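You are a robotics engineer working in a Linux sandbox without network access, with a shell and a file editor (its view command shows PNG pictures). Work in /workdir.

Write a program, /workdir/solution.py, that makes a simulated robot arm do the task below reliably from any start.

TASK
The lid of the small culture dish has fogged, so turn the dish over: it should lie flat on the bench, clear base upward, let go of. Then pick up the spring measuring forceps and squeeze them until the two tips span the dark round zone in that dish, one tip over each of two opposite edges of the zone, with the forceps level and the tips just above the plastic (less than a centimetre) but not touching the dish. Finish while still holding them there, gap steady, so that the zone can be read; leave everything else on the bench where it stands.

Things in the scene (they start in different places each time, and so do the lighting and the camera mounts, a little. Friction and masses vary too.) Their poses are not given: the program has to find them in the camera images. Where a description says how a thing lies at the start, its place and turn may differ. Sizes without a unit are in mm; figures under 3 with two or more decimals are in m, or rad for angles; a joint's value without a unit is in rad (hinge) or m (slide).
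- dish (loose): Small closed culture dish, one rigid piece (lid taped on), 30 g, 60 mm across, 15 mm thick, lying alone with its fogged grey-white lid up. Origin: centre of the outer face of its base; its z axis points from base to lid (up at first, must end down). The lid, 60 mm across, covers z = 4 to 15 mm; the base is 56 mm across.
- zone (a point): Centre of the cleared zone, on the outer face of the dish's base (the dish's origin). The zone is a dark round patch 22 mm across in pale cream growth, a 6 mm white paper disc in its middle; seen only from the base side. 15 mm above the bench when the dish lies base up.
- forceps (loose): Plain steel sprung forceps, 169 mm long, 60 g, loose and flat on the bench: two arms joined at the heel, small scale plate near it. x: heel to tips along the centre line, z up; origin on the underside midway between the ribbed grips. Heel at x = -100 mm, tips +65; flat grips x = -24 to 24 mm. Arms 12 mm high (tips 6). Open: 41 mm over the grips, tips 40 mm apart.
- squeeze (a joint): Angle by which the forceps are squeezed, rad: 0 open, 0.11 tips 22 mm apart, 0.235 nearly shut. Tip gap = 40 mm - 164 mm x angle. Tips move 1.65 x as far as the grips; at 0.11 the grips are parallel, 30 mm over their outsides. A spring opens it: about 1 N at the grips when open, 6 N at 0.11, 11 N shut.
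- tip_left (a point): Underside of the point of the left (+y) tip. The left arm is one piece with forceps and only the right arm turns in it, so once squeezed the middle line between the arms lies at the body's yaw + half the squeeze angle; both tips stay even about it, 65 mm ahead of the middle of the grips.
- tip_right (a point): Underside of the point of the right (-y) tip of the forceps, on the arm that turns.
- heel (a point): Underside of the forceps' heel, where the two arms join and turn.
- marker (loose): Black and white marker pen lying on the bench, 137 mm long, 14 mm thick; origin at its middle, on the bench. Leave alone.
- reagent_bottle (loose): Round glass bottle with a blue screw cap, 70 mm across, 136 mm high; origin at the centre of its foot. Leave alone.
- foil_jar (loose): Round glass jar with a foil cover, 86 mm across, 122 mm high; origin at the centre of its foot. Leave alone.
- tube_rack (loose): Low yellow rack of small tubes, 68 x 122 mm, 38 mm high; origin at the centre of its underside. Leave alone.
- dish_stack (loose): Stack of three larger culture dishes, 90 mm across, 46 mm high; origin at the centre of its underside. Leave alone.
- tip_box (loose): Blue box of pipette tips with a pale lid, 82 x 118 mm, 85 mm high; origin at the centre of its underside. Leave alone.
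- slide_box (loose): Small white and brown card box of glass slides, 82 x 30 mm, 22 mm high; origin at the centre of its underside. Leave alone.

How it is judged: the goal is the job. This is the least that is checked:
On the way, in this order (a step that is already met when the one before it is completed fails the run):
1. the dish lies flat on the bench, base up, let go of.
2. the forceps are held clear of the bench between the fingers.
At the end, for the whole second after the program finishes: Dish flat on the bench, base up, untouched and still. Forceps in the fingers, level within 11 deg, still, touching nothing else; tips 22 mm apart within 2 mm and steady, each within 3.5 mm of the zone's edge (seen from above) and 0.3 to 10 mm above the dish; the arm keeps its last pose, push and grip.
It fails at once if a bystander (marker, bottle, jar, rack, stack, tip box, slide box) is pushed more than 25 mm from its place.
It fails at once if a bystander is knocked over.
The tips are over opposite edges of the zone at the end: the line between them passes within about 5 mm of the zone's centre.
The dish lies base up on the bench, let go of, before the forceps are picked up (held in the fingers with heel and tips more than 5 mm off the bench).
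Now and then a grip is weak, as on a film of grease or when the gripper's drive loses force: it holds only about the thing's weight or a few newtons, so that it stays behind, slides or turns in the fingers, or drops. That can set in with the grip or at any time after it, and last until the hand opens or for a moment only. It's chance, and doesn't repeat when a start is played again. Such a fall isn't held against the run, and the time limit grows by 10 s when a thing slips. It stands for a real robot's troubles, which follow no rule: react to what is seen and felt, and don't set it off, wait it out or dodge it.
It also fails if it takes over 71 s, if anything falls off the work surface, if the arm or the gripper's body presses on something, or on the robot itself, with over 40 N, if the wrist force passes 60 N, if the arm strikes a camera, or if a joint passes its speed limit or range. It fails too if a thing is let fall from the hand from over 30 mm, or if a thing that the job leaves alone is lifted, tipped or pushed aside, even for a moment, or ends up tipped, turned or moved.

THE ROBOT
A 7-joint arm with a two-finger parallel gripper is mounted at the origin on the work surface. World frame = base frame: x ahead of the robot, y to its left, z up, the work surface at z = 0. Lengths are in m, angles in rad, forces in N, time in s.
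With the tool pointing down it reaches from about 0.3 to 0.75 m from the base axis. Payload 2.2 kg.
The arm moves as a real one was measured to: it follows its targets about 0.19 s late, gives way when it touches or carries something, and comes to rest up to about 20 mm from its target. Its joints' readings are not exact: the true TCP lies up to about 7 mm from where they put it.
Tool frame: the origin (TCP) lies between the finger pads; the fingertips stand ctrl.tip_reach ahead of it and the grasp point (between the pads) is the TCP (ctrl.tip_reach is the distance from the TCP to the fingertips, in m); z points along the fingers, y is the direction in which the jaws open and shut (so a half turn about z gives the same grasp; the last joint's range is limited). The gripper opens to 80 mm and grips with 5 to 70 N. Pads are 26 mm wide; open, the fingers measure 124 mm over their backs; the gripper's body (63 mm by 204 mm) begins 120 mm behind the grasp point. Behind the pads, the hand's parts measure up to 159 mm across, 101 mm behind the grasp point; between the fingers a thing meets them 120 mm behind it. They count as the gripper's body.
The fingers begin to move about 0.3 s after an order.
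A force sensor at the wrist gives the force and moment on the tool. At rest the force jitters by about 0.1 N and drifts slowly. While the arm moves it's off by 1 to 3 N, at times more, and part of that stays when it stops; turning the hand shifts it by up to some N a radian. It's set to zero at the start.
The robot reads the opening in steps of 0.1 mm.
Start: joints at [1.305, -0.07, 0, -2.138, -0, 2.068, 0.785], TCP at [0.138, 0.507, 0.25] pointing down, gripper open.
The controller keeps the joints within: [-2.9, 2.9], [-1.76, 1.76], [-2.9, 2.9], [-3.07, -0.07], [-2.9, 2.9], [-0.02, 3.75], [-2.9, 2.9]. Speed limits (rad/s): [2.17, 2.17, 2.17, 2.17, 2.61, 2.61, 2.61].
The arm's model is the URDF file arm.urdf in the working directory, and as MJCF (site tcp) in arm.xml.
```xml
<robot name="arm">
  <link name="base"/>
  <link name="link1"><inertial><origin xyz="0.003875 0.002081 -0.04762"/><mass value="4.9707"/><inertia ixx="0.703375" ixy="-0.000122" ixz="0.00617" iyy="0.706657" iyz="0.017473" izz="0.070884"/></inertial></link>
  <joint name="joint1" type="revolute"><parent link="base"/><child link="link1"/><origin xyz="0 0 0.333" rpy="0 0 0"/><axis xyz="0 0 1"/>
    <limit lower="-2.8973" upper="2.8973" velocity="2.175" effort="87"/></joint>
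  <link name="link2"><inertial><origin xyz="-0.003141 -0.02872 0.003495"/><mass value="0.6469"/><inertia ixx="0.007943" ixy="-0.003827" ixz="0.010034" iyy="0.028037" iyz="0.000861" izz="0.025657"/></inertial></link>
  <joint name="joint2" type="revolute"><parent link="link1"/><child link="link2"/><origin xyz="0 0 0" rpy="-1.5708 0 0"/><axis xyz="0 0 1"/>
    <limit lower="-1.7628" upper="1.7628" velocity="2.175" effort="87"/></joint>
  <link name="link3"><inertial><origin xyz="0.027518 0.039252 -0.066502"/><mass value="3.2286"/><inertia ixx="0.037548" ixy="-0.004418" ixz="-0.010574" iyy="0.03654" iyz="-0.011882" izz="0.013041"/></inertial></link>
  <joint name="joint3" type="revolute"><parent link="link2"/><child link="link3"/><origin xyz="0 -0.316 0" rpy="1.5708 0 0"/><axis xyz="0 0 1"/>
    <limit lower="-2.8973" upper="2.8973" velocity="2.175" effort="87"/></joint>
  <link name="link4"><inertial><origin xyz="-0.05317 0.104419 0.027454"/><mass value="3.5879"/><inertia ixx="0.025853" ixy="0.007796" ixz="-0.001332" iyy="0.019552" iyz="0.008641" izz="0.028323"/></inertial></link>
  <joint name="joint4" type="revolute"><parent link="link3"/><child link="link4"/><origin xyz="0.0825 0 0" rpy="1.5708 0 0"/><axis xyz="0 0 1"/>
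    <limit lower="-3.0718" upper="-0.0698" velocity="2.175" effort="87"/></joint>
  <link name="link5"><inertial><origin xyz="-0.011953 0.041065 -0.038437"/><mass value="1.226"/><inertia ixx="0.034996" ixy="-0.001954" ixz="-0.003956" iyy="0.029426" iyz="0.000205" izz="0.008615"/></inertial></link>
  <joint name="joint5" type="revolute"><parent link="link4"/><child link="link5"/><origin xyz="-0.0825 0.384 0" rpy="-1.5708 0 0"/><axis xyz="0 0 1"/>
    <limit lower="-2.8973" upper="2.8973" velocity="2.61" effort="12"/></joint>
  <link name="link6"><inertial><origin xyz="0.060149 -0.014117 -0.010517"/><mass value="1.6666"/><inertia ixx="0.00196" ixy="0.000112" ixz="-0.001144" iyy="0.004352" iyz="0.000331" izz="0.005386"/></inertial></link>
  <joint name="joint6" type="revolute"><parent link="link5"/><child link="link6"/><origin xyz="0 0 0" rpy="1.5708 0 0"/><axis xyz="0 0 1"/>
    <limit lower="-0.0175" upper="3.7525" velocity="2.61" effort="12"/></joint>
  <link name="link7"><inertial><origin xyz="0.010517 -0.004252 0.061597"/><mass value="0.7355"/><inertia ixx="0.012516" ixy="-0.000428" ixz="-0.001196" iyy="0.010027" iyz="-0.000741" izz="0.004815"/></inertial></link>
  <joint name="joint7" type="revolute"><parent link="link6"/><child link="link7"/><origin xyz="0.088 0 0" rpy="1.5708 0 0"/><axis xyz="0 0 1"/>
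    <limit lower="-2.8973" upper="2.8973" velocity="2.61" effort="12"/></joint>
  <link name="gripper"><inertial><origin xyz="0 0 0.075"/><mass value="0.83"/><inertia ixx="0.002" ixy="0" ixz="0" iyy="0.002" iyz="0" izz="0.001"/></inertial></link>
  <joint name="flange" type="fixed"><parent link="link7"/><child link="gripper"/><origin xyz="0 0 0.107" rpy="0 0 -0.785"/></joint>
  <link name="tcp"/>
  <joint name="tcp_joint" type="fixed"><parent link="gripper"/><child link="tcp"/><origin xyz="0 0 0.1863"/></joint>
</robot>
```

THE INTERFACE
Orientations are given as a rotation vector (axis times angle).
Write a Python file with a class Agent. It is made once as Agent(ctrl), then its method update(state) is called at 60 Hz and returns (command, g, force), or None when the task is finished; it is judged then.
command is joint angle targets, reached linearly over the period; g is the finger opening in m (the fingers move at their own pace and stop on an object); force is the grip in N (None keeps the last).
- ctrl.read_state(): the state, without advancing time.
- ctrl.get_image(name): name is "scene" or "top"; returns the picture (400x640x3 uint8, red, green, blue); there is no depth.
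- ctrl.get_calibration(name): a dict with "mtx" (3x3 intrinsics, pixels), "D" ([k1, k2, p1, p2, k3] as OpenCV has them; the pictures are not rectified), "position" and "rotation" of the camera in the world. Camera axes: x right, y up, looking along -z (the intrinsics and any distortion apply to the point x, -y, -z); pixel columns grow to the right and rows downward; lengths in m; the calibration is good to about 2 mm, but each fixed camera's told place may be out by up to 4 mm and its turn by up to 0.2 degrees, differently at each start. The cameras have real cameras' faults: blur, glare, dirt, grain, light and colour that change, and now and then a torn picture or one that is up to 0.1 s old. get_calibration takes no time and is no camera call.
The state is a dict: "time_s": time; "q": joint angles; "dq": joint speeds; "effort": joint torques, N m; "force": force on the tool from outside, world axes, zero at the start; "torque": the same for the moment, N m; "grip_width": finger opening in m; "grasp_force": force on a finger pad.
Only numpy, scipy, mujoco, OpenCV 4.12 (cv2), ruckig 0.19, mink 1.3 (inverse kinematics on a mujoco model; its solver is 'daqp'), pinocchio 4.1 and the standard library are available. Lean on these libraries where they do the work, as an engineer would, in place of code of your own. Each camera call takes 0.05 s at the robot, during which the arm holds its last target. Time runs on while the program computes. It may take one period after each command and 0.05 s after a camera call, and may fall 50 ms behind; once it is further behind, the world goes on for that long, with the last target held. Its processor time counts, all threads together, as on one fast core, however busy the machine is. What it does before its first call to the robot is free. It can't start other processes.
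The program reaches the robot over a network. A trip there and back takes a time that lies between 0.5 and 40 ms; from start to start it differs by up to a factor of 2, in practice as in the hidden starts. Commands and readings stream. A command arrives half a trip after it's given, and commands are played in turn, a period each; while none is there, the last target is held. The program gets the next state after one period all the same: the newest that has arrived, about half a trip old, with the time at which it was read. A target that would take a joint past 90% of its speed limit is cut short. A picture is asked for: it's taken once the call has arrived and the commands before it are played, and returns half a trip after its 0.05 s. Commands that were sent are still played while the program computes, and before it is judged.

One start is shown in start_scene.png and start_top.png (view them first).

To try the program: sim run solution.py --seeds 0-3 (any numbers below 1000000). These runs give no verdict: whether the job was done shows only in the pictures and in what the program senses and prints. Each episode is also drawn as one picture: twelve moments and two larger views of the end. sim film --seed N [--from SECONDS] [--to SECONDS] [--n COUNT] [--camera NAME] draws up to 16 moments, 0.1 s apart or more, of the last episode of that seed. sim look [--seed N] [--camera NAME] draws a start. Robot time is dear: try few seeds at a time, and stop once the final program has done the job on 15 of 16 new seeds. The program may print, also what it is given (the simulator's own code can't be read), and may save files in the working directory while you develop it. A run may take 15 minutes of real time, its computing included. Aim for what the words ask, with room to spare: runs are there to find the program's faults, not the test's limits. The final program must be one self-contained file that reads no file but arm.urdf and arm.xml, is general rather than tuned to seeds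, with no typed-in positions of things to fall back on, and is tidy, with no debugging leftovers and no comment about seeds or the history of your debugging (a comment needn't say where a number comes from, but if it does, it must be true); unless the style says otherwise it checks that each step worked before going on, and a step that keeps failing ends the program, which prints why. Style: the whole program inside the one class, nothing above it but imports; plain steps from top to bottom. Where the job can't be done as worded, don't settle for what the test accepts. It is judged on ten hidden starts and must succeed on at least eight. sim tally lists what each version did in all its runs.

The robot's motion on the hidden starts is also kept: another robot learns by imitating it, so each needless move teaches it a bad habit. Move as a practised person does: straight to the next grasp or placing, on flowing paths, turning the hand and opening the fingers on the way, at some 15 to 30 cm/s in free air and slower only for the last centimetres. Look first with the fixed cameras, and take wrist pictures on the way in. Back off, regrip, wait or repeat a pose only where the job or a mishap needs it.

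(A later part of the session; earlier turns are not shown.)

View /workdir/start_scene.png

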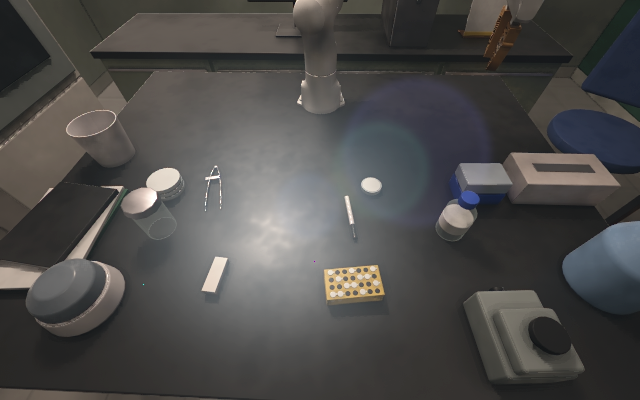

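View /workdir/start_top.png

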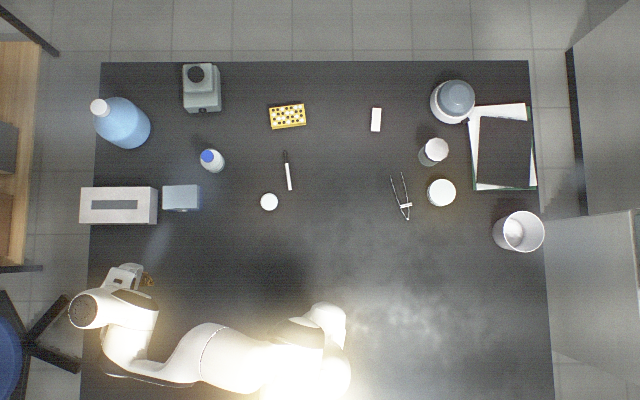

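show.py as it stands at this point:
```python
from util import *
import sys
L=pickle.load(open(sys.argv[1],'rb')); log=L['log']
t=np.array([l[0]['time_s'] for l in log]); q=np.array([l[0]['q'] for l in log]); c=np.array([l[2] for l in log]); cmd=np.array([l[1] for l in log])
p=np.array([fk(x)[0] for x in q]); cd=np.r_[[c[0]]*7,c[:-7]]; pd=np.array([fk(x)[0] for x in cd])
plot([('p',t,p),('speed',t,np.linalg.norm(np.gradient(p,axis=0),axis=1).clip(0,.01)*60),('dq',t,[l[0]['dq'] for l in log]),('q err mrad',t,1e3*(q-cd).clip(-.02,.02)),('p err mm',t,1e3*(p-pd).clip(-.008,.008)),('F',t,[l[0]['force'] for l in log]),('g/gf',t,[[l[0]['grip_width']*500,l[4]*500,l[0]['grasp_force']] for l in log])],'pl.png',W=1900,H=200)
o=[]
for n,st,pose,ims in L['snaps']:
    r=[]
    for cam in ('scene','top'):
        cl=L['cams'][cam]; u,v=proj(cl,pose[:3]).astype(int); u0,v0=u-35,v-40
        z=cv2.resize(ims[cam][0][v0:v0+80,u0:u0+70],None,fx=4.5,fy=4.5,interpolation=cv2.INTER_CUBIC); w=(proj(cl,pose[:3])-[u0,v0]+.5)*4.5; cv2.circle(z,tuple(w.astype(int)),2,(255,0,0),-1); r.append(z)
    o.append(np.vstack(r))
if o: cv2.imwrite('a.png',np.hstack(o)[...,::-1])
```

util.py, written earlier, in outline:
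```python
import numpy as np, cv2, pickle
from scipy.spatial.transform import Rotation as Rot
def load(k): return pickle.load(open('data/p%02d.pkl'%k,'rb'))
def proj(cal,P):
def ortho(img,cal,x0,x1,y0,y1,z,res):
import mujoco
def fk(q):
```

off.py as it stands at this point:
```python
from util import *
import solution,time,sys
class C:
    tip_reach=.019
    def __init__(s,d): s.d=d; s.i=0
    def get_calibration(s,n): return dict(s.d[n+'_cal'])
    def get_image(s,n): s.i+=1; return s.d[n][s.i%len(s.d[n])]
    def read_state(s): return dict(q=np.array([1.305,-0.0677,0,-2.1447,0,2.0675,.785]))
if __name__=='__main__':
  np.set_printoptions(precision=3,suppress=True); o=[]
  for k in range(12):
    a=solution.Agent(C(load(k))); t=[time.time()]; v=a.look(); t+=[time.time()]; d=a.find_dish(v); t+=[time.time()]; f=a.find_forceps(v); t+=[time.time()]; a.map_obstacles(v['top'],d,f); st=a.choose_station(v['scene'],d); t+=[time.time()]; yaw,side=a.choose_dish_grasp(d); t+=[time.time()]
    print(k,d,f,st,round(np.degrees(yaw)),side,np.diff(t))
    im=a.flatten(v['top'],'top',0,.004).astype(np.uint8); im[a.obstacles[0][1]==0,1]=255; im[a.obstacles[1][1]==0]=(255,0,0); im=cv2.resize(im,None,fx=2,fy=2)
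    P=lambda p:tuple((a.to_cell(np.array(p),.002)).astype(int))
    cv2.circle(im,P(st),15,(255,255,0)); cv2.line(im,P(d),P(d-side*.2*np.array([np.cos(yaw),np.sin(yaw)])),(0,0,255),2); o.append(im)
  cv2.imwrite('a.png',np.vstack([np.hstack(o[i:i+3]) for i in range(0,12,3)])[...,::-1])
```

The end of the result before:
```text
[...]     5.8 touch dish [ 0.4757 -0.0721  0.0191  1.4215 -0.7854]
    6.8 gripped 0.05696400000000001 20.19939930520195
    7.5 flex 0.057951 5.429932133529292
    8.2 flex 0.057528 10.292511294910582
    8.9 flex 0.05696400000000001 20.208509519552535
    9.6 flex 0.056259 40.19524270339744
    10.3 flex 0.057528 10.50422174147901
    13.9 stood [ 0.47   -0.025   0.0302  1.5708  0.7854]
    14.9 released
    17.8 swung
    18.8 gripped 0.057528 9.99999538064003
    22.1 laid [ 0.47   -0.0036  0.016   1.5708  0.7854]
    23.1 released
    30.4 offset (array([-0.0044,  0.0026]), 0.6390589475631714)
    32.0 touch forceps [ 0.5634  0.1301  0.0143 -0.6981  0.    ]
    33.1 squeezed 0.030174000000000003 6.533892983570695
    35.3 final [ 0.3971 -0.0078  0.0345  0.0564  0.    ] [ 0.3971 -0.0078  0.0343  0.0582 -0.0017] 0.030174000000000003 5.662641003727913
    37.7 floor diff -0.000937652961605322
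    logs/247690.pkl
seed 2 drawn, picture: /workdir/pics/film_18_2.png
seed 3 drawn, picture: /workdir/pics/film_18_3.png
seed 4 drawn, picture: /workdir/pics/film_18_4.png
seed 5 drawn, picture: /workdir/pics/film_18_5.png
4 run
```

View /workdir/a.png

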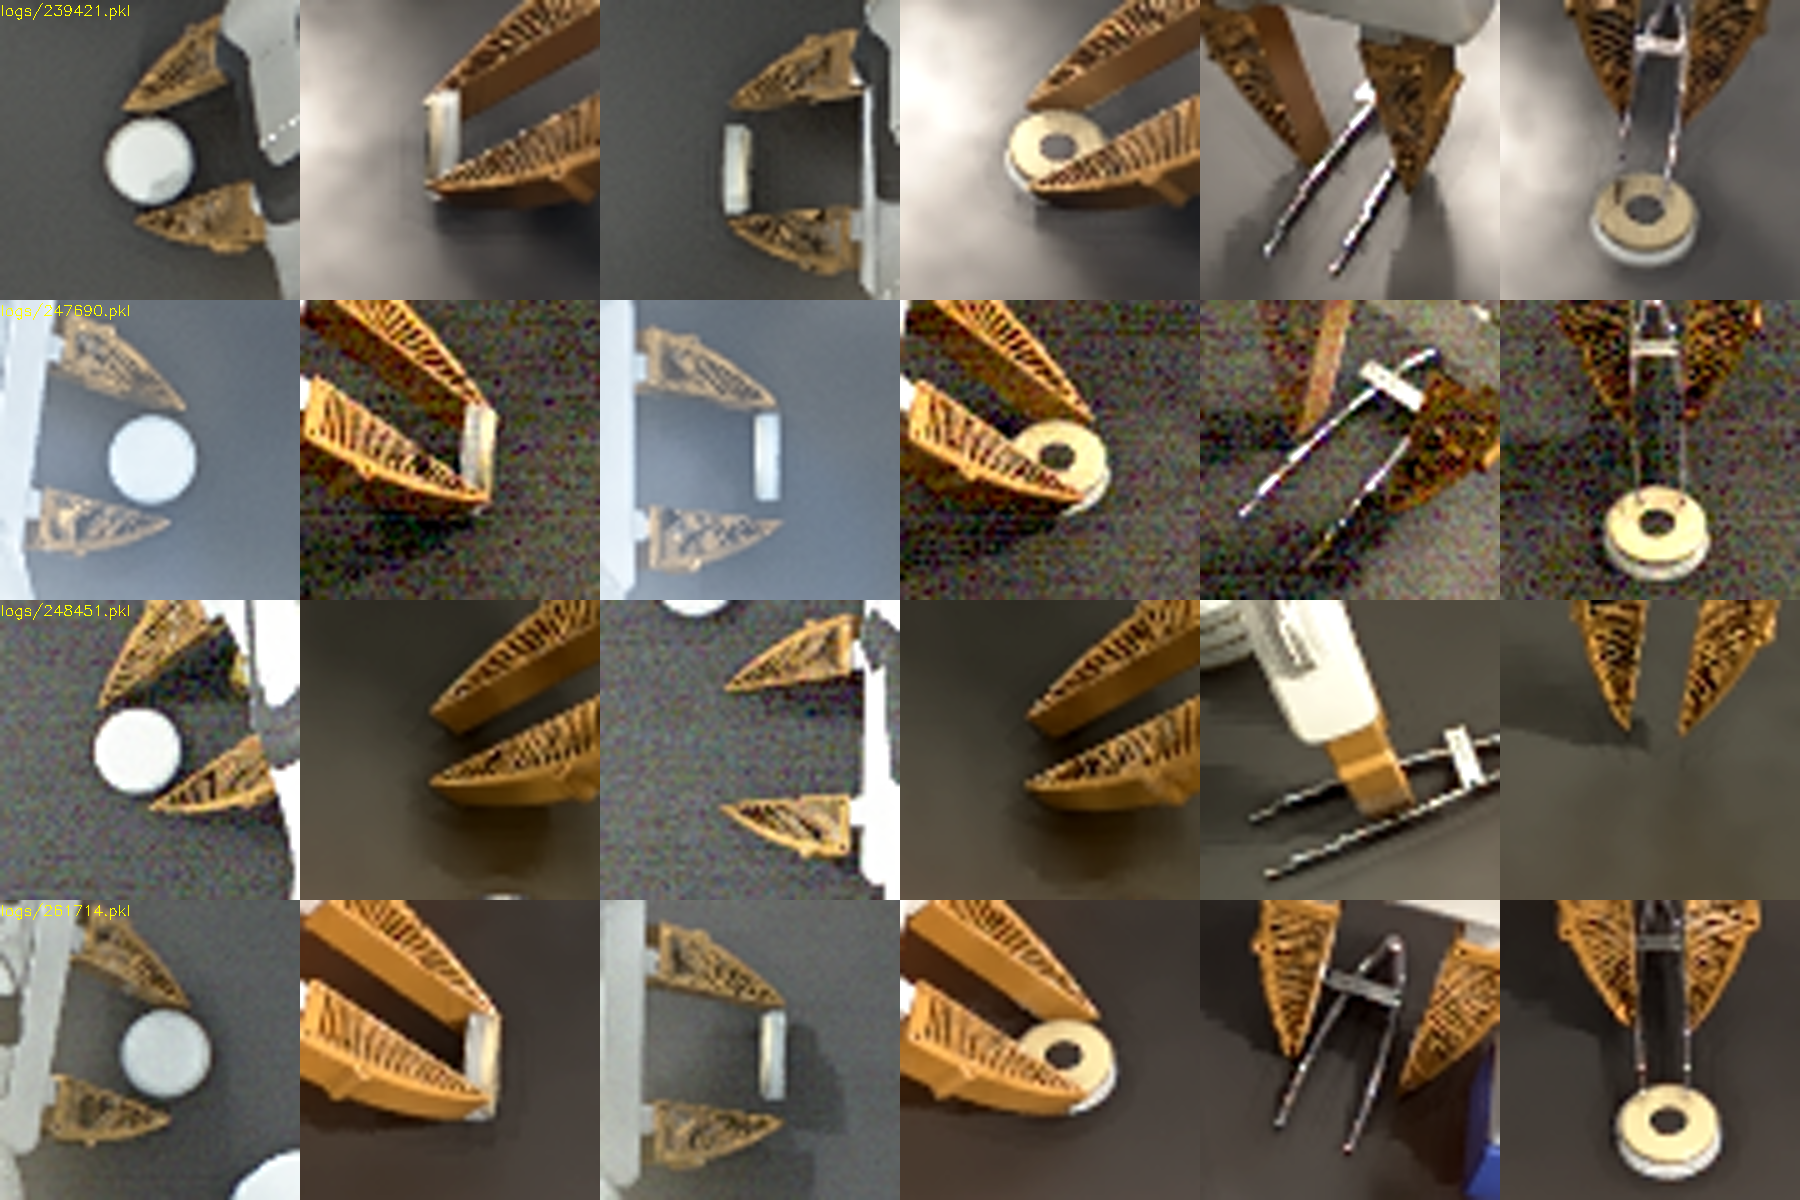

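```bash
cd /workdir; python show.py logs/248451.pkl; cat > t.py <<'E'
from util import *
import glob
for f in ('239421','247690','261714'):
  L=pickle.load(open('logs/%s.pkl'%f,'rb')); log=L['log']
  i=[k for k,l in enumerate(log) if l[4]==.03][0]
  print([(round(l[0]['grip_width']*1e3,1),round(l[0]['grasp_force'],1)) for l in log[i+25:i+62]])
  print([round(l[0]['grasp_force'],2) for l in log[i+62::15]])
o=[]
for f in ('239421','247690','261714'):
  L=pickle.load(open('logs/%s.pkl'%f,'rb')); n,st,pose,ims=L['snaps'][-1]; cl=L['cams']['scene']
  u,v=proj(cl,pose[:3]).astype(int); u0,v0=u-25,v-25; S=12
  z=cv2.resize(np.mean(ims['scene'],0).astype(np.uint8)[v0:v0+65,u0:u0+50],None,fx=S,fy=S,interpolation=cv2.INTER_CUBIC)
  c,s=np.cos(pose[3]),np.sin(pose[3])
  def dot(x,y,h,col): cv2.circle(z,tuple(((proj(cl,[pose[0]+c*x-s*y,pose[1]+s*x+c*y,h])-[u0,v0]+.5)*S).astype(int)),3,col,-1)
  for y in(-.011,.011): dot(.073,y,.0202,(255,0,0)); dot(.073,y,.0262,(255,0,0)); dot(-.0375,y,.034,(0,255,0)); dot(-.05,y,.034,(0,255,0)); dot(.013,y/.011*.015,.0202,(0,255,255))
  for a in np.arange(0,6.28,.4): dot(.073+.011*np.cos(a),.011*np.sin(a),.015,(0,0,255))
  o.append(z)
cv2.imwrite('a.png',np.hstack(o)[...,::-1])
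E
python t.py
```

View /workdir/a.png

View /workdir/pics/film_18_5.png

View /workdir/pl.png

```text
[(54.6, 1.0), (53.2, 0.9), (51.6, 0.9), (49.9, 0.8), (48.4, 0.8), (46.8, 0.8), (45.1, 0.7), (43.4, 0.7), (41.9, 1.0), (40.2, 1.9), (38.5, 2.6), (36.9, 3.4), (35.2, 4.3), (33.7, 5.0), (32.7, 5.5), (31.9, 5.9), (31.4, 6.1), (31.0, 6.3), (30.7, 6.4), (30.6, 6.5), (30.5, 6.6), (30.3, 6.6), (30.3, 6.7), (30.3, 6.7), (30.2, 6.7), (30.2, 6.7), (30.2, 6.7), (30.2, 6.7), (30.2, 6.7), (30.2, 6.7), (30.2, 6.7), (30.2, 6.7), (30.2, 6.7), (30.2, 6.7), (30.2, 6.7), (30.2, 6.7), (30.2, 6.7)]
[6.72, 5.95, 5.95, 5.95, 5.95, 5.95, 5.95, 5.94, 5.94, 5.94, 5.94, 5.94, 5.94, 5.94, 5.94, 5.94, 5.94, 5.94]
[(56.0, 0.8), (54.6, 0.8), (53.0, 0.8), (51.6, 0.8), (49.9, 0.8), (48.4, 0.8), (46.8, 0.8), (45.1, 0.8), (43.4, 1.1), (41.9, 0.9), (40.2, 2.1), (38.5, 2.9), (36.9, 3.6), (35.2, 4.3), (33.7, 5.0), (32.7, 5.5), (31.9, 5.8), (31.4, 6.0), (31.0, 6.1), (30.7, 6.3), (30.6, 6.4), (30.5, 6.4), (30.3, 6.5), (30.3, 6.5), (30.3, 6.5), (30.2, 6.5), (30.2, 6.5), (30.2, 6.5), (30.2, 6.5), (30.2, 6.5), (30.2, 6.5), (30.2, 6.5), (30.2, 6.5), (30.2, 6.5), (30.2, 6.5), (30.2, 6.5), (30.2, 6.5)]
[6.54, 5.67, 5.67, 5.67, 5.67, 5.66, 5.66, 5.66, 5.66, 5.66, 5.66, 5.66, 5.66, 5.66, 5.66, 5.66]
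[(56.0, 0.4), (54.6, 0.3), (53.0, 0.2), (51.6, 0.2), (49.9, 0.2), (48.4, 0.3), (46.8, 0.3), (45.1, 0.4), (43.4, 0.4), (41.9, 0.8), (40.2, 1.8), (38.5, 2.4), (36.9, 3.1), (35.2, 3.8), (33.7, 4.4), (32.6, 4.8), (31.9, 5.1), (31.3, 5.3), (31.0, 5.5), (30.7, 5.6), (30.6, 5.7), (30.5, 5.7), (30.3, 5.8), (30.3, 5.8), (30.2, 5.8), (30.2, 5.8), (30.2, 5.8), (30.2, 5.8), (30.2, 5.8), (30.2, 5.8), (30.2, 5.8), (30.2, 5.8), (30.2, 5.8), (30.2, 5.8), (30.2, 5.8), (30.2, 5.8), (30.2, 5.8)]
[5.83, 5.37, 5.38, 5.38, 5.38, 5.38, 5.38, 5.38, 5.38, 5.38, 5.38, 5.38, 5.38, 5.38, 5.38, 5.38, 5.38]
```

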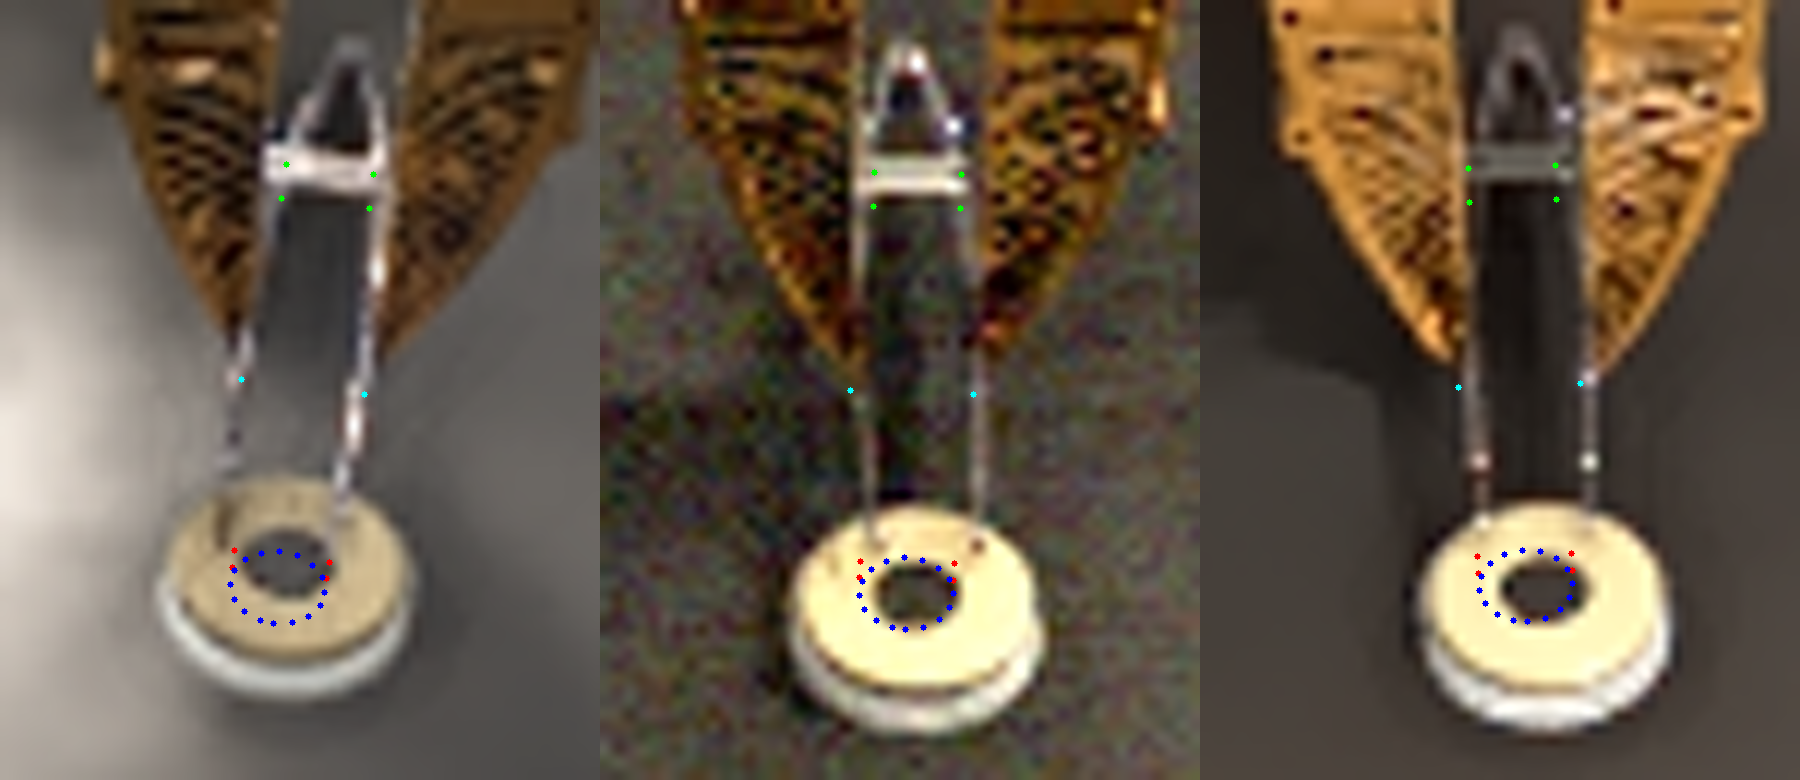

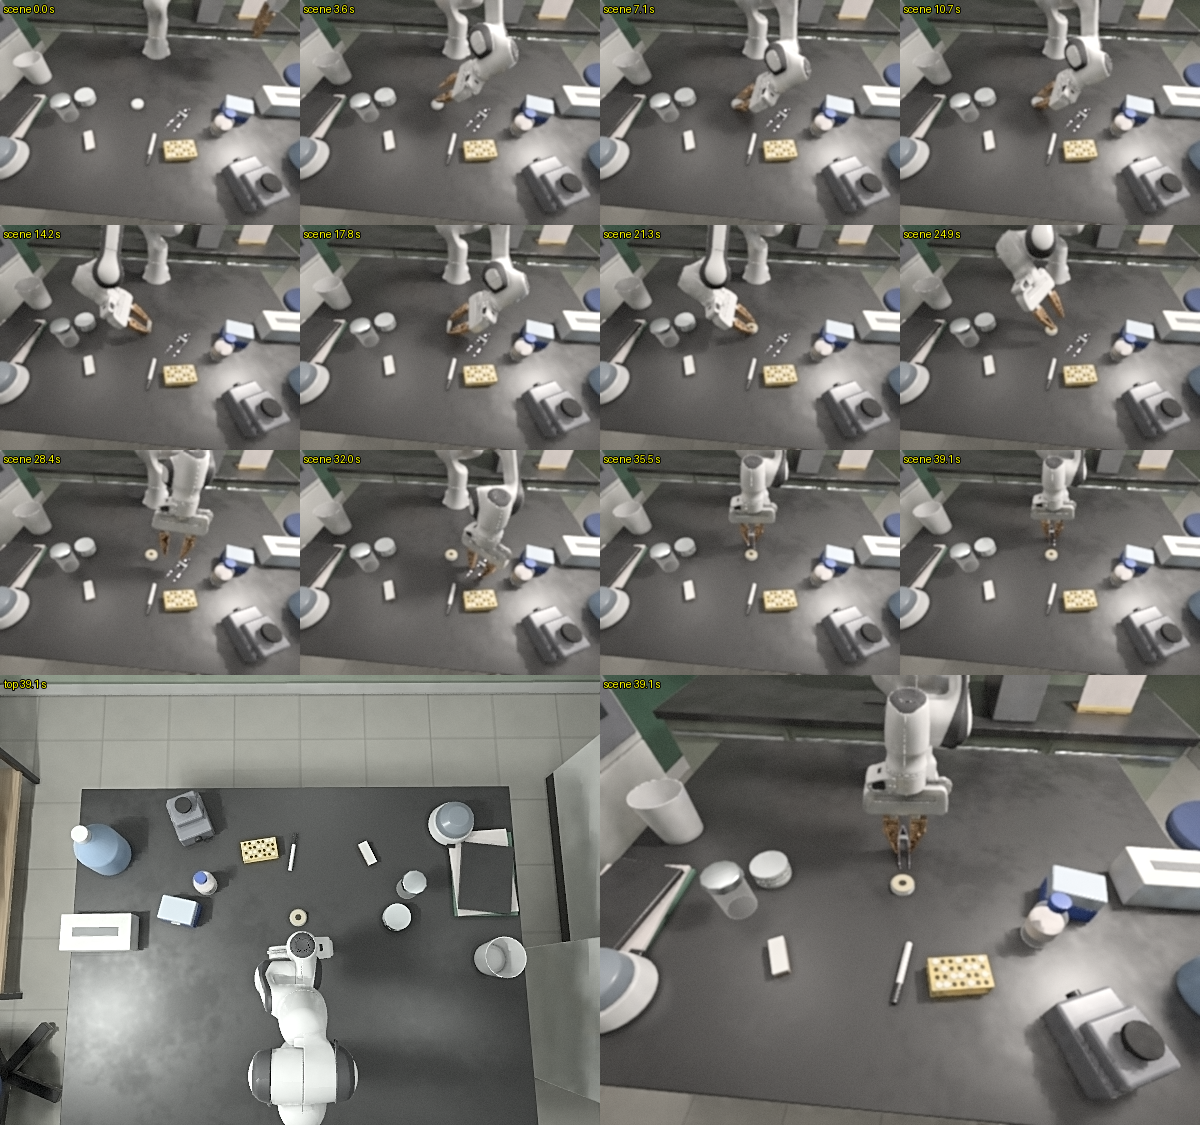

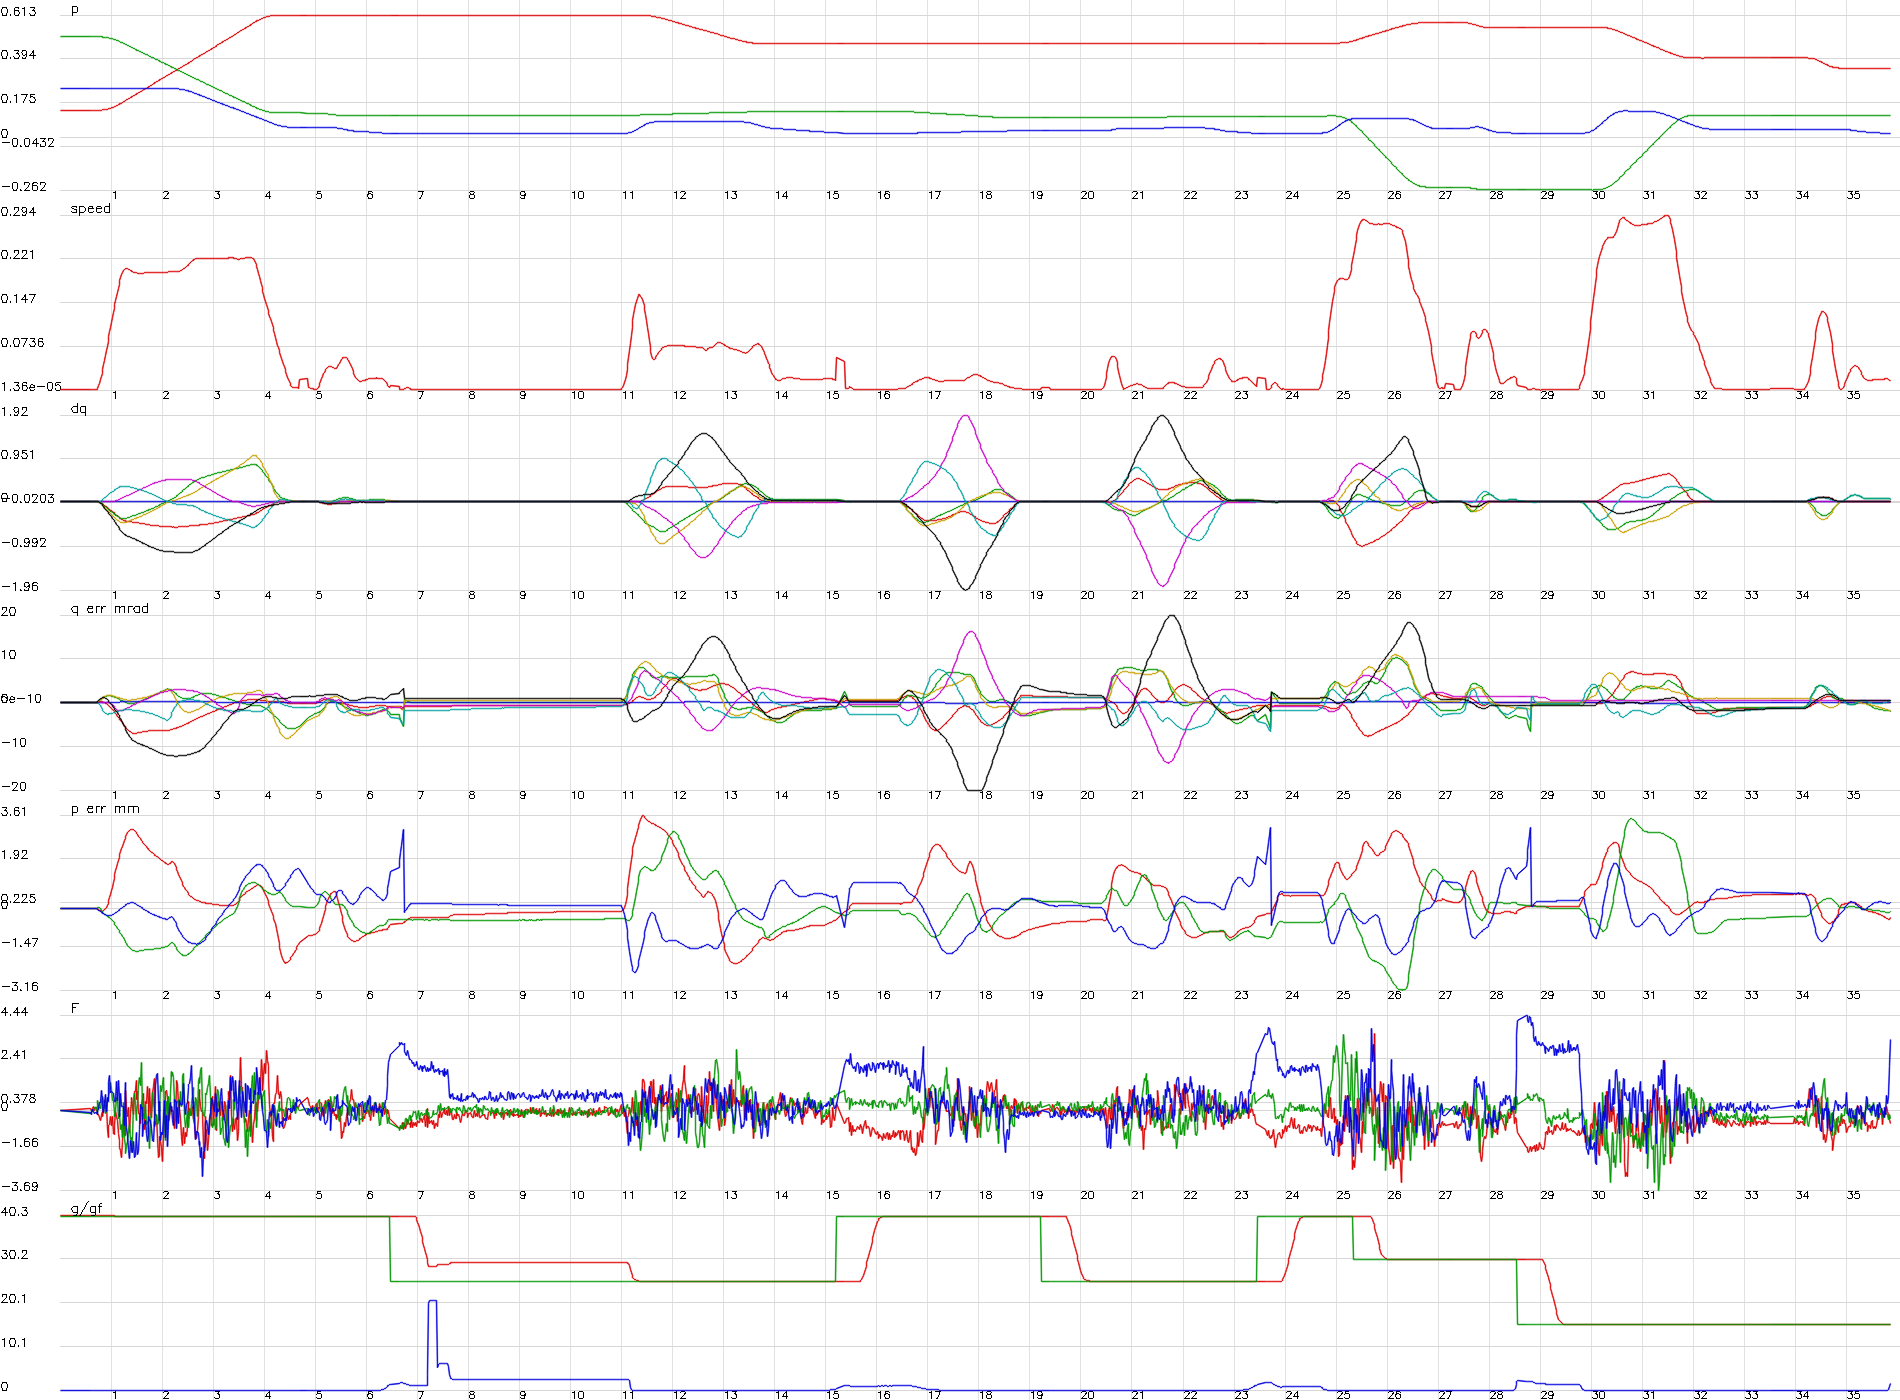

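```bash
cd /workdir; cat > exp_tail.py <<'E'

import pickle
Base=Agent
class Agent(Base):
    def job(s):
        S=[]
        def snap(n): S.append((n,s.state,s.pose.copy(),[s.ctrl.get_image('scene') for i in range(4)])); print(n,s.state['grip_width'],s.state['grasp_force'],s.state['torque'].round(3))
        v=s.look(); x,y,yaw=s.find_forceps(v); d=s.find_dish(v); s.map_obstacles(v['top'],d,None)
        g=np.array([x+s.GRIP_X*np.cos(yaw),y+s.GRIP_X*np.sin(yaw),s.TIP,yaw,0]); s.force=30
        yield from s.travel(g+[0,0,.025,0,0],arrive=.005,gap=.06); yield from s.wait(.2)
        o=s.hand_offset(s.look(count=1)['scene'],'scene'); print(o); g[:2]-=o[0]
        yield from s.travel(g,leave=0,arc=0,arrive=.015,creep=.008)
        yield from s.grip(.03)
        yield from s.travel([.68,0.0,.36,0,0],arc=0,arrive=0); yield from s.settle(); snap('front30')
        for yaw in (np.pi/2,-np.pi/2):
            yield from s.swing([.68,0,.36,yaw,0]); yield from s.settle(); snap('side')
        yield from s.swing([.68,0,.36,0,0]); yield from s.settle()
        for w in (.030,.029,.028,.026):
            yield from s.grip(w); yield from s.wait(.2); snap('front')
        W=[]
        for w in np.arange(.026,.012,-.00005):
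            s.gap=w; yield; W.append((s.state['grip_width'],s.state['grasp_force']))
        print((np.array(W)[::14]*[1e3,1]).round(2).tolist())
        pickle.dump((S,s.cameras),open('close%d.pkl'%int(s.cameras['top']['position'][0]*1e6),'wb'))
E
cat solution.py exp_tail.py > exp.py; sim run exp.py --seeds 3-4; cat > t.py <<'E'
from util import *
import glob
rows=[]
for f in sorted(glob.glob('close*.pkl')):
  S,cams=pickle.load(open(f,'rb')); cl=cams['scene']; o=[]
  for n,st,pose,ims in S[:3]:
    c,s=np.cos(pose[3]),np.sin(pose[3]); u,v=proj(cl,pose[:3]).astype(int); u0,v0=u-85,v-65; Z=3.8
    z=cv2.resize(np.median(ims,0).astype(np.uint8)[v0:v0+130,u0:u0+170],None,fx=Z,fy=Z,interpolation=cv2.INTER_CUBIC)
    def dot(x,y,h,col): cv2.circle(z,tuple(((proj(cl,[pose[0]+c*x-s*y,pose[1]+s*x+c*y,pose[2]-.0125+h])-[u0,v0]+.5)*Z).astype(int)),2,col,-1)
    for y in(-.011,.011): dot(.073,y,0,(255,0,0)); dot(.073,y,.006,(255,0,0)); dot(-.092,0,0,(255,0,0)); dot(-.092,0,.012,(255,0,0)); dot(.013,y/.011*.015,0,(0,255,255));dot(-.013,y/.011*.015,0,(0,255,255))
    o.append(z)
  rows.append(np.hstack(o))
cv2.imwrite('a.png',np.vstack(rows)[...,::-1])
E
python t.py
```

View /workdir/a.png

```text
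seed 3: ran (29.68 s, 0.08 s of it while the program computed)
  peaks (forces smoothed over 0.04 s; joint_speed as a share of its limit): {'wrist_N': 2.24, 'joint_speed': 0.74}
  printed:
    (array([ 0.00054765, -0.00042802]), 0.9266955852508545)
    front30 0.030174000000000003 5.889160772203468 [0.038 0.025 0.002]
    side 0.030174000000000003 5.888402224481979 [-0.058 -0.014 -0.   ]
    side 0.030174000000000003 5.882443495793268 [ 0.064 -0.063 -0.001]
    front 0.030174000000000003 5.8899881618708605 [ 0.029  0.022 -0.005]
    front 0.029187 6.497175468903151 [0.029 0.018 0.002]
    front 0.028200000000000003 7.081507562907063 [ 0.036  0.012 -0.006]
    front 0.026226000000000003 8.25885086786002 [ 0.028  0.014 -0.004]
    [[26.23, 8.26], [26.23, 8.26], [25.94, 8.43], [25.24, 8.84], [24.53, 9.25], [23.83, 9.67], [23.12, 10.11], [22.42, 10.56], [21.86, 11.04], [21.15, 11.53], [20.44, 12.02], [19.74, 12.5], [19.04, 13.34], [18.33, 13.81], [17.62, 14.27], [17.06, 16.22], [16.36, 20.33], [15.79, 24.77], [15.23, 29.31], [15.09, 29.86]]
seed 4: ran (30.3 s, 0.09 s of it while the program computed)
  peaks (forces smoothed over 0.04 s; joint_speed as a share of its limit): {'wrist_N': 4.95, 'joint_speed': 0.74}
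  printed:
    (array([-0.00624695,  0.00182411]), 0.9162089824676514)
    front30 0.030174000000000003 5.797513648867607 [ 0.061  0.028 -0.001]
    side 0.030174000000000003 5.80679677426815 [-0.057 -0.019 -0.001]
    side 0.030174000000000003 5.789998322725296 [ 0.097 -0.098 -0.007]
    front 0.030174000000000003 5.8059849590063095 [ 0.074  0.014 -0.007]
    front 0.029187 6.340356543660164 [ 0.065  0.015 -0.005]
    front 0.028200000000000003 6.863299012184143 [ 0.061  0.019 -0.012]
    front 0.026226000000000003 7.905507409559505 [ 0.062  0.024 -0.009]
    [[26.23, 7.91], [26.23, 7.9], [25.8, 8.08], [25.24, 8.46], [24.53, 8.85], [23.83, 9.26], [23.12, 9.66], [22.42, 10.08], [21.71, 10.54], [21.01, 11.0], [20.3, 11.46], [19.6, 11.92], [19.04, 12.38], [18.33, 12.84], [17.62, 13.3], [16.92, 16.04], [16.36, 20.77], [15.79, 25.64], [15.23, 29.88], [15.23, 29.88]]
seed 3 drawn, picture: /workdir/pics/film_20_3.png
seed 4 drawn, picture: /workdir/pics/film_20_4.png
2 run
```

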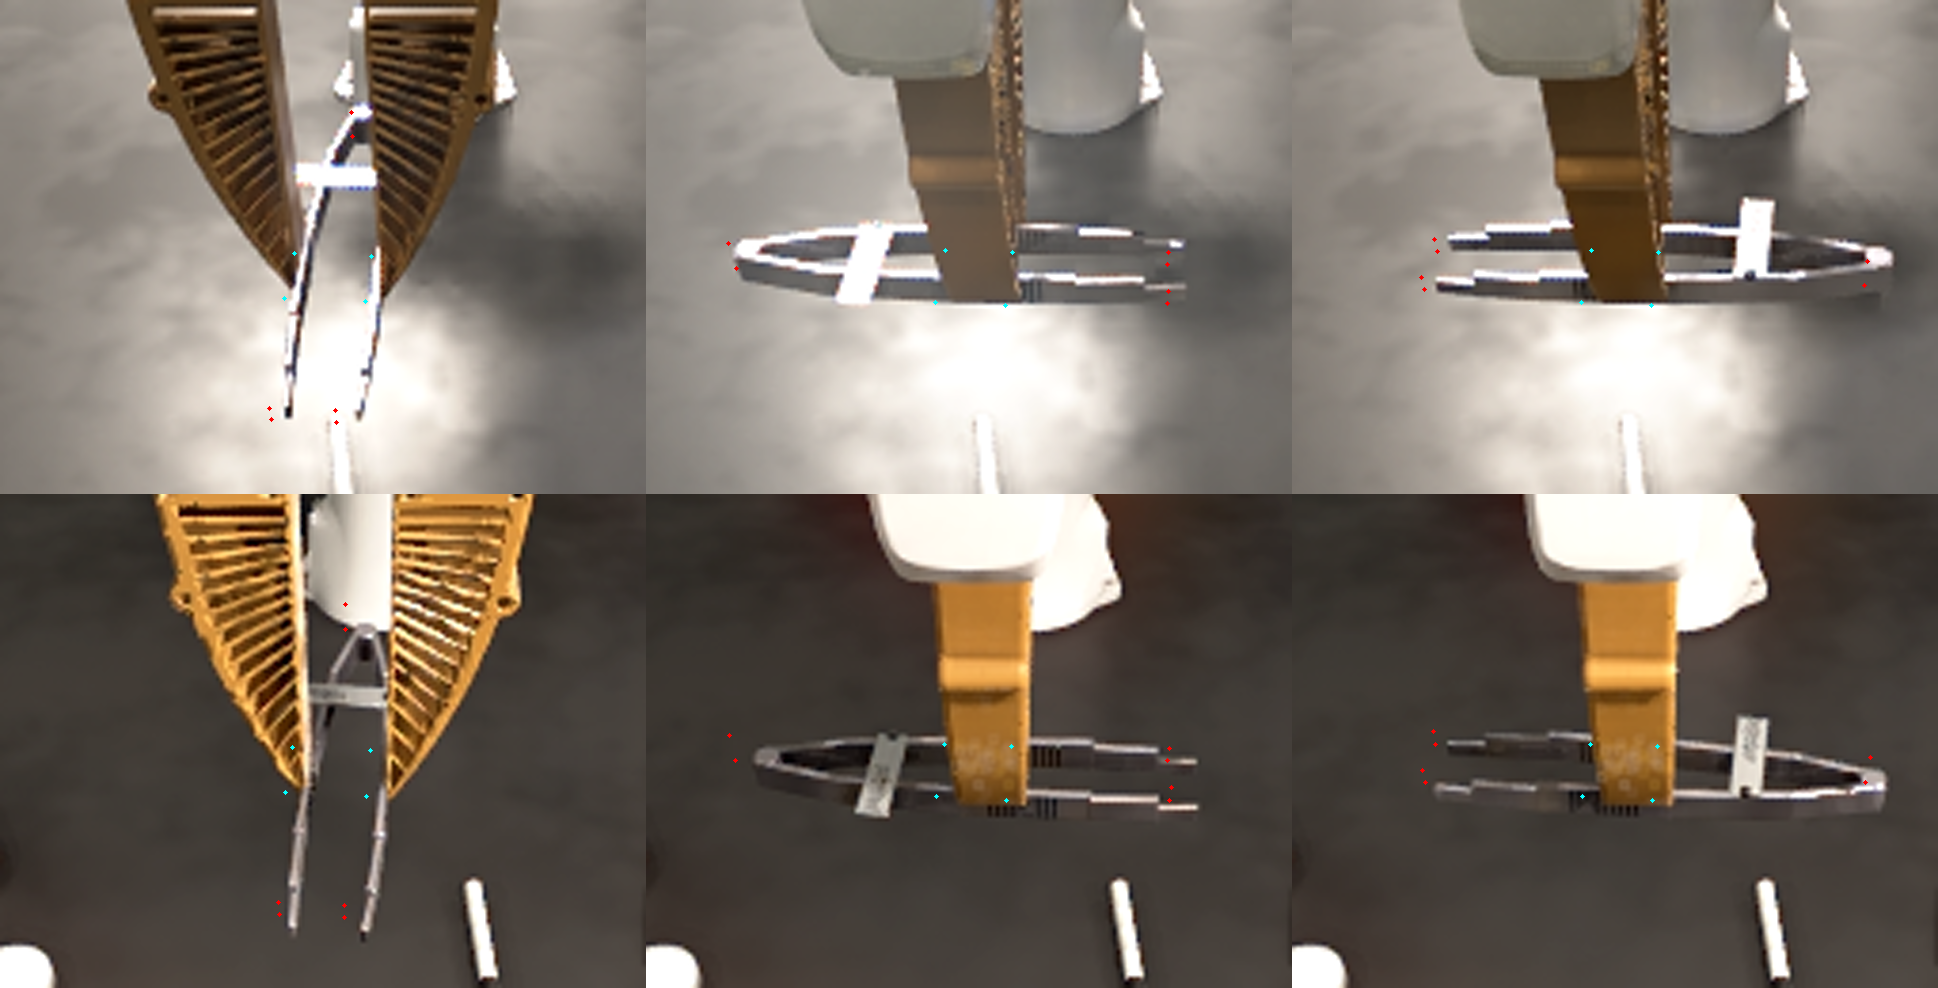

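```bash
cd /workdir; cat > cl.py <<'E'
from util import *
import glob, solution
from off import C
from scipy.optimize import minimize
A=solution.Agent(C(load(0)))
XS=np.array([-99,-90,-68,-45,-24,26,53,65.]); 
def solids(geo,sq):
    # geo: centre-line offsets, step positions
    ys=np.array([1,6,12,15,17.3,19.9+geo[5],20.3+geo[6],20.]); xs=XS.copy(); xs[5]+=geo[0]; xs[6]+=geo[1]
    H=[12,12,12,12,12,9+geo[2],6]; T=[1.5,1.5,1.5,1.5,1.6,1.3,1.0]; sides=[];tops=[]
    for s in (1,-1):
        a=-s*sq/2; R=np.array([[np.cos(a),-np.sin(a),0],[np.sin(a),np.cos(a),0],[0,0,1]]); f=lambda P:(np.array(P)+[99,0,0])@R.T-[99,0,0]
        box=np.array([f([(xs[k],s*ys[k]+b*T[i],z) for z in(0,H[i]) for k in(i,i+1) for b in(1,-1)]) for i in range(7)]); sides.append(box); tops.append(box[:,4:])
        if s==1: plate=f([(x+geo[4],y,13+geo[3]) for x in(-58,-45.5) for y in(15,-28.5)])[None]
    return sides,tops,plate
def prep(st,pose,ims,cams):
    A.cameras=cams; A.state=st; A.pose=pose; p=A.felt_pose(pose[3]); im=np.median(ims,0).astype(np.float32)
    F=A.fingers(); c=A.project('scene',p[:3]).astype(int); low,high=c-[75,55],c+[75,60]
    g=im[low[1]:high[1],low[0]:high[0]]; orange=((g[...,0]-g[...,2])/(g.mean(2)+30)); w=cv2.dilate(np.uint8(cv2.GaussianBlur(orange,(0,0),1.5)>.4),np.ones((5,5)))==0
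    return p,low,high,g.mean(2),w,cams
hp=lambda a:cv2.GaussianBlur(a,(0,0),.8)-cv2.GaussianBlur(a,(0,0),4)
def cost(d,x,geo,show=False):
    p,low,high,g,w,A.cameras=d; R=Rot.from_euler('ZY',[p[3]+x[2]/100,x[3]/100]).as_matrix()
    W=lambda P:(P+[8,0,-12.5])@R.T/1000+p[:3]+np.array([x[0],x[1],0])/1000
    sides,tops,plate=solids(geo,(40-x[4])/164); order=np.argsort([-np.linalg.norm(W(s[3,0])-A.cameras['scene']['position']) for s in sides]); L=[]
    for k in order: L+=[W(sides[k][:4]),W(sides[k][4:]),W(tops[k][:4]),W(tops[k][4:])]
    L.append(W(plate)); Ms=[A.silhouette('scene',l,low,high) for l in L]; free=1; X=[]
    for m in Ms[::-1]: X.append(m*free); free=free*(1-m)
    wf=w.astype(np.float32); hpw=lambda a:cv2.GaussianBlur(a,(0,0),.7)-cv2.GaussianBlur(a*wf,(0,0),4)/(cv2.GaussianBlur(wf,(0,0),4)+1e-4)
    B=np.array([hpw(a)[w] for a in X]).T; y=hpw(g)[w]; b=np.linalg.lstsq(B,y,rcond=None)[0]
    if show: return np.hstack([g,(sum(bb*a for bb,a in zip(b,X))+np.median(g))*w])
    return ((B@b-y)**2).sum()/(y**2).sum()
o=[]; Ds=[]
for f in sorted(glob.glob('close*.pkl')):
  S,cams=pickle.load(open(f,'rb'))
  for n,st,pose,ims in S:
    d=prep(st,pose,ims,cams); geo=np.zeros(7)
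    x=min(([a,b,0,0,23] for a in range(-14,15,3) for b in range(-2,13,2)),key=lambda x:cost(d,x,geo))
    for it in range(2): r=minimize(lambda x:cost(d,x,geo),x,method='Nelder-Mead',options=dict(initial_simplex=np.array(x)+np.r_[np.zeros((1,5)),np.eye(5)*1.5],xatol=.05,fatol=1e-4,maxfev=250)); x=r.x
    print(f,n,round(st['grip_width']*1e3,2),x.round(2),round(r.fun,2))
    if len(Ds)%7<3: o.append(cost(d,x,geo,True))
    Ds.append((d,x))
cv2.imwrite('a.png',cv2.resize(np.vstack([np.hstack(o[i:i+2]) for i in (0,2,4)]).clip(0,255).astype(np.uint8),None,fx=3,fy=3))
sel=[Ds[i] for i in (0,1,2,7,8,9)]
r=minimize(lambda g:sum(cost(d,x,g) for d,x in sel),geo,method='Nelder-Mead',options=dict(initial_simplex=np.r_[np.zeros((1,7)),np.eye(7)],maxfev=200)); print(r.x.round(2))
E
python cl.py
```

View /workdir/a.png

```text
close239421.pkl front30 30.17 [-3.06  5.97  1.07 -1.11 24.63] 0.44
close239421.pkl side 30.17 [-1.57  5.2   2.92 -1.59 25.67] 0.41
close239421.pkl side 30.17 [-1.57  6.8  -0.33  0.6  25.41] 0.27
close239421.pkl front 30.17 [-3.11  5.98  1.02 -0.94 24.61] 0.44
close239421.pkl front 29.19 [-3.08  5.9   1.05 -0.92 22.81] 0.43
close239421.pkl front 28.2 [-3.16  5.88  1.1  -1.2  21.32] 0.42
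close239421.pkl front 26.23 [-3.24  5.91  0.95 -0.86 18.02] 0.48
close261714.pkl front30 30.17 [12.02  7.59 -1.2  -4.51 23.93] 0.65
close261714.pkl side 30.17 [ 9.35 11.42  1.42 -0.36 24.74] 0.72
close261714.pkl side 30.17 [ 9.82  3.6  -1.62 -1.45 24.46] 0.63
close261714.pkl front 30.17 [12.05  7.59 -1.15 -4.56 23.89] 0.66
close261714.pkl front 29.19 [12.17  7.54 -1.15 -4.72 22.18] 0.66
close261714.pkl front 28.2 [11.95  7.54 -1.07 -4.53 20.59] 0.67
close261714.pkl front 26.23 [12.01  9.37  0.84 -4.14 23.85] 0.77
[-0.48 -2.34  0.69  0.13  0.31  0.16 -0.19]
```

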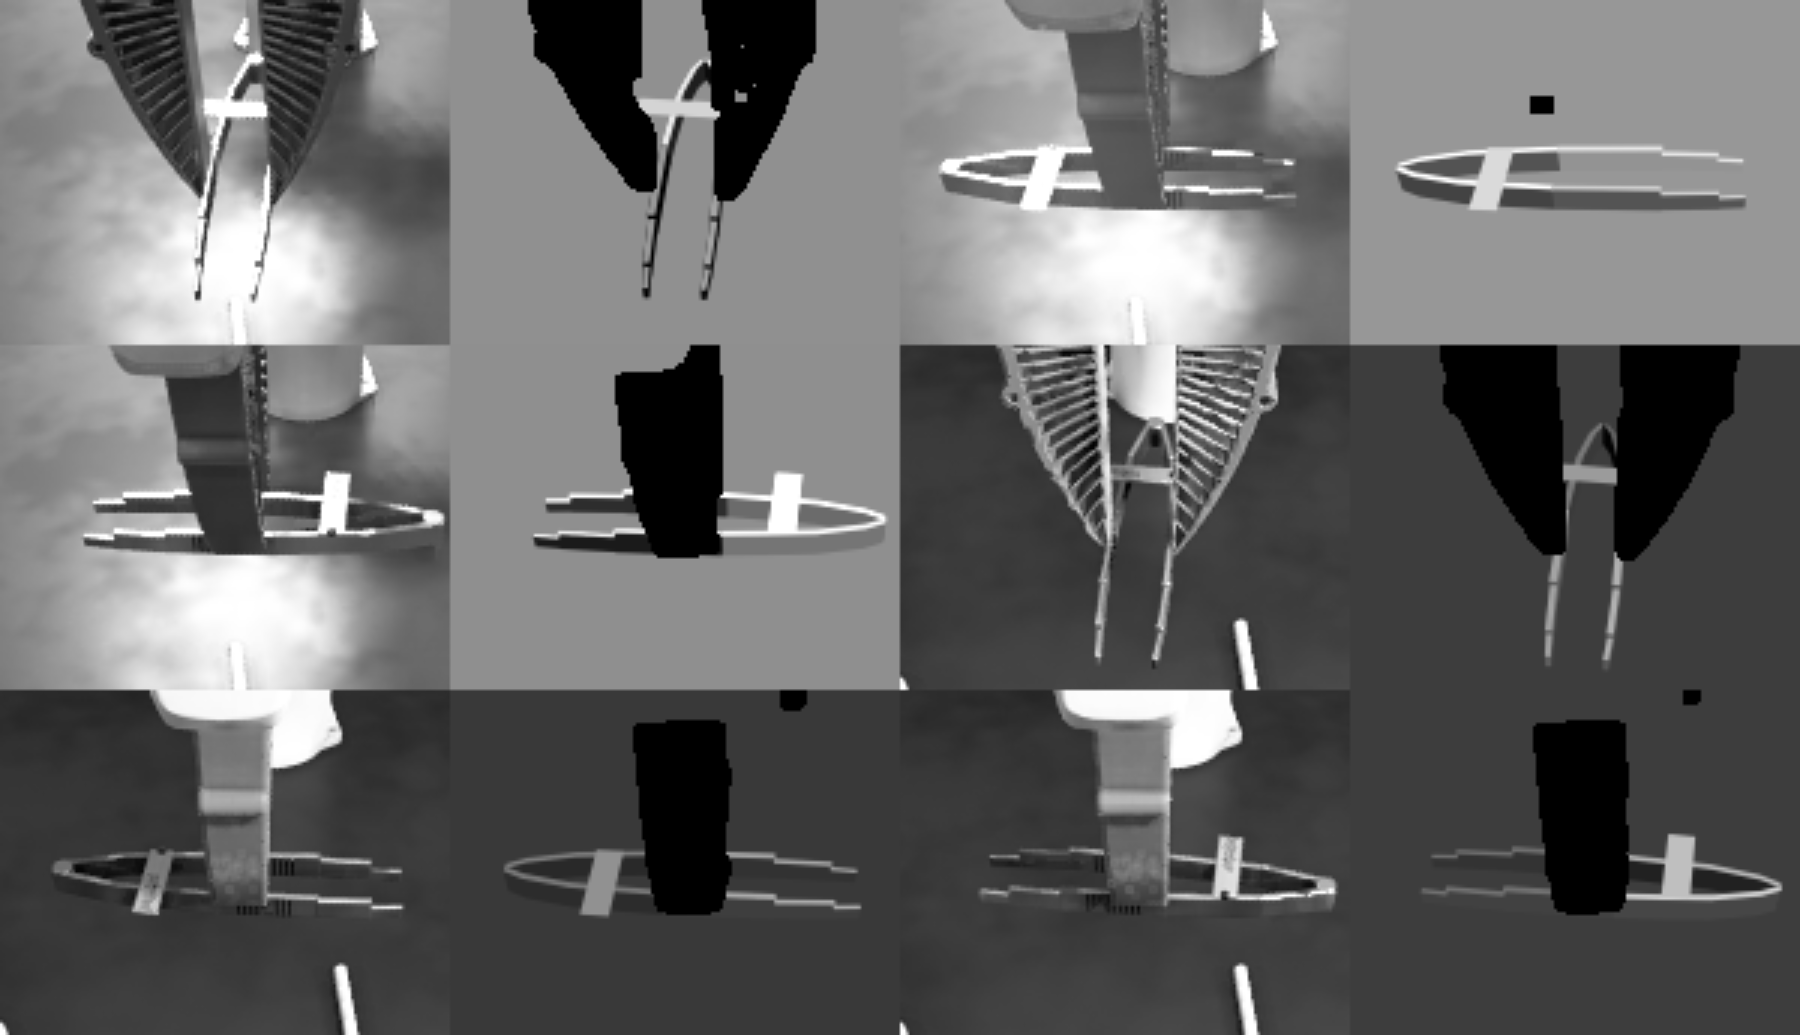

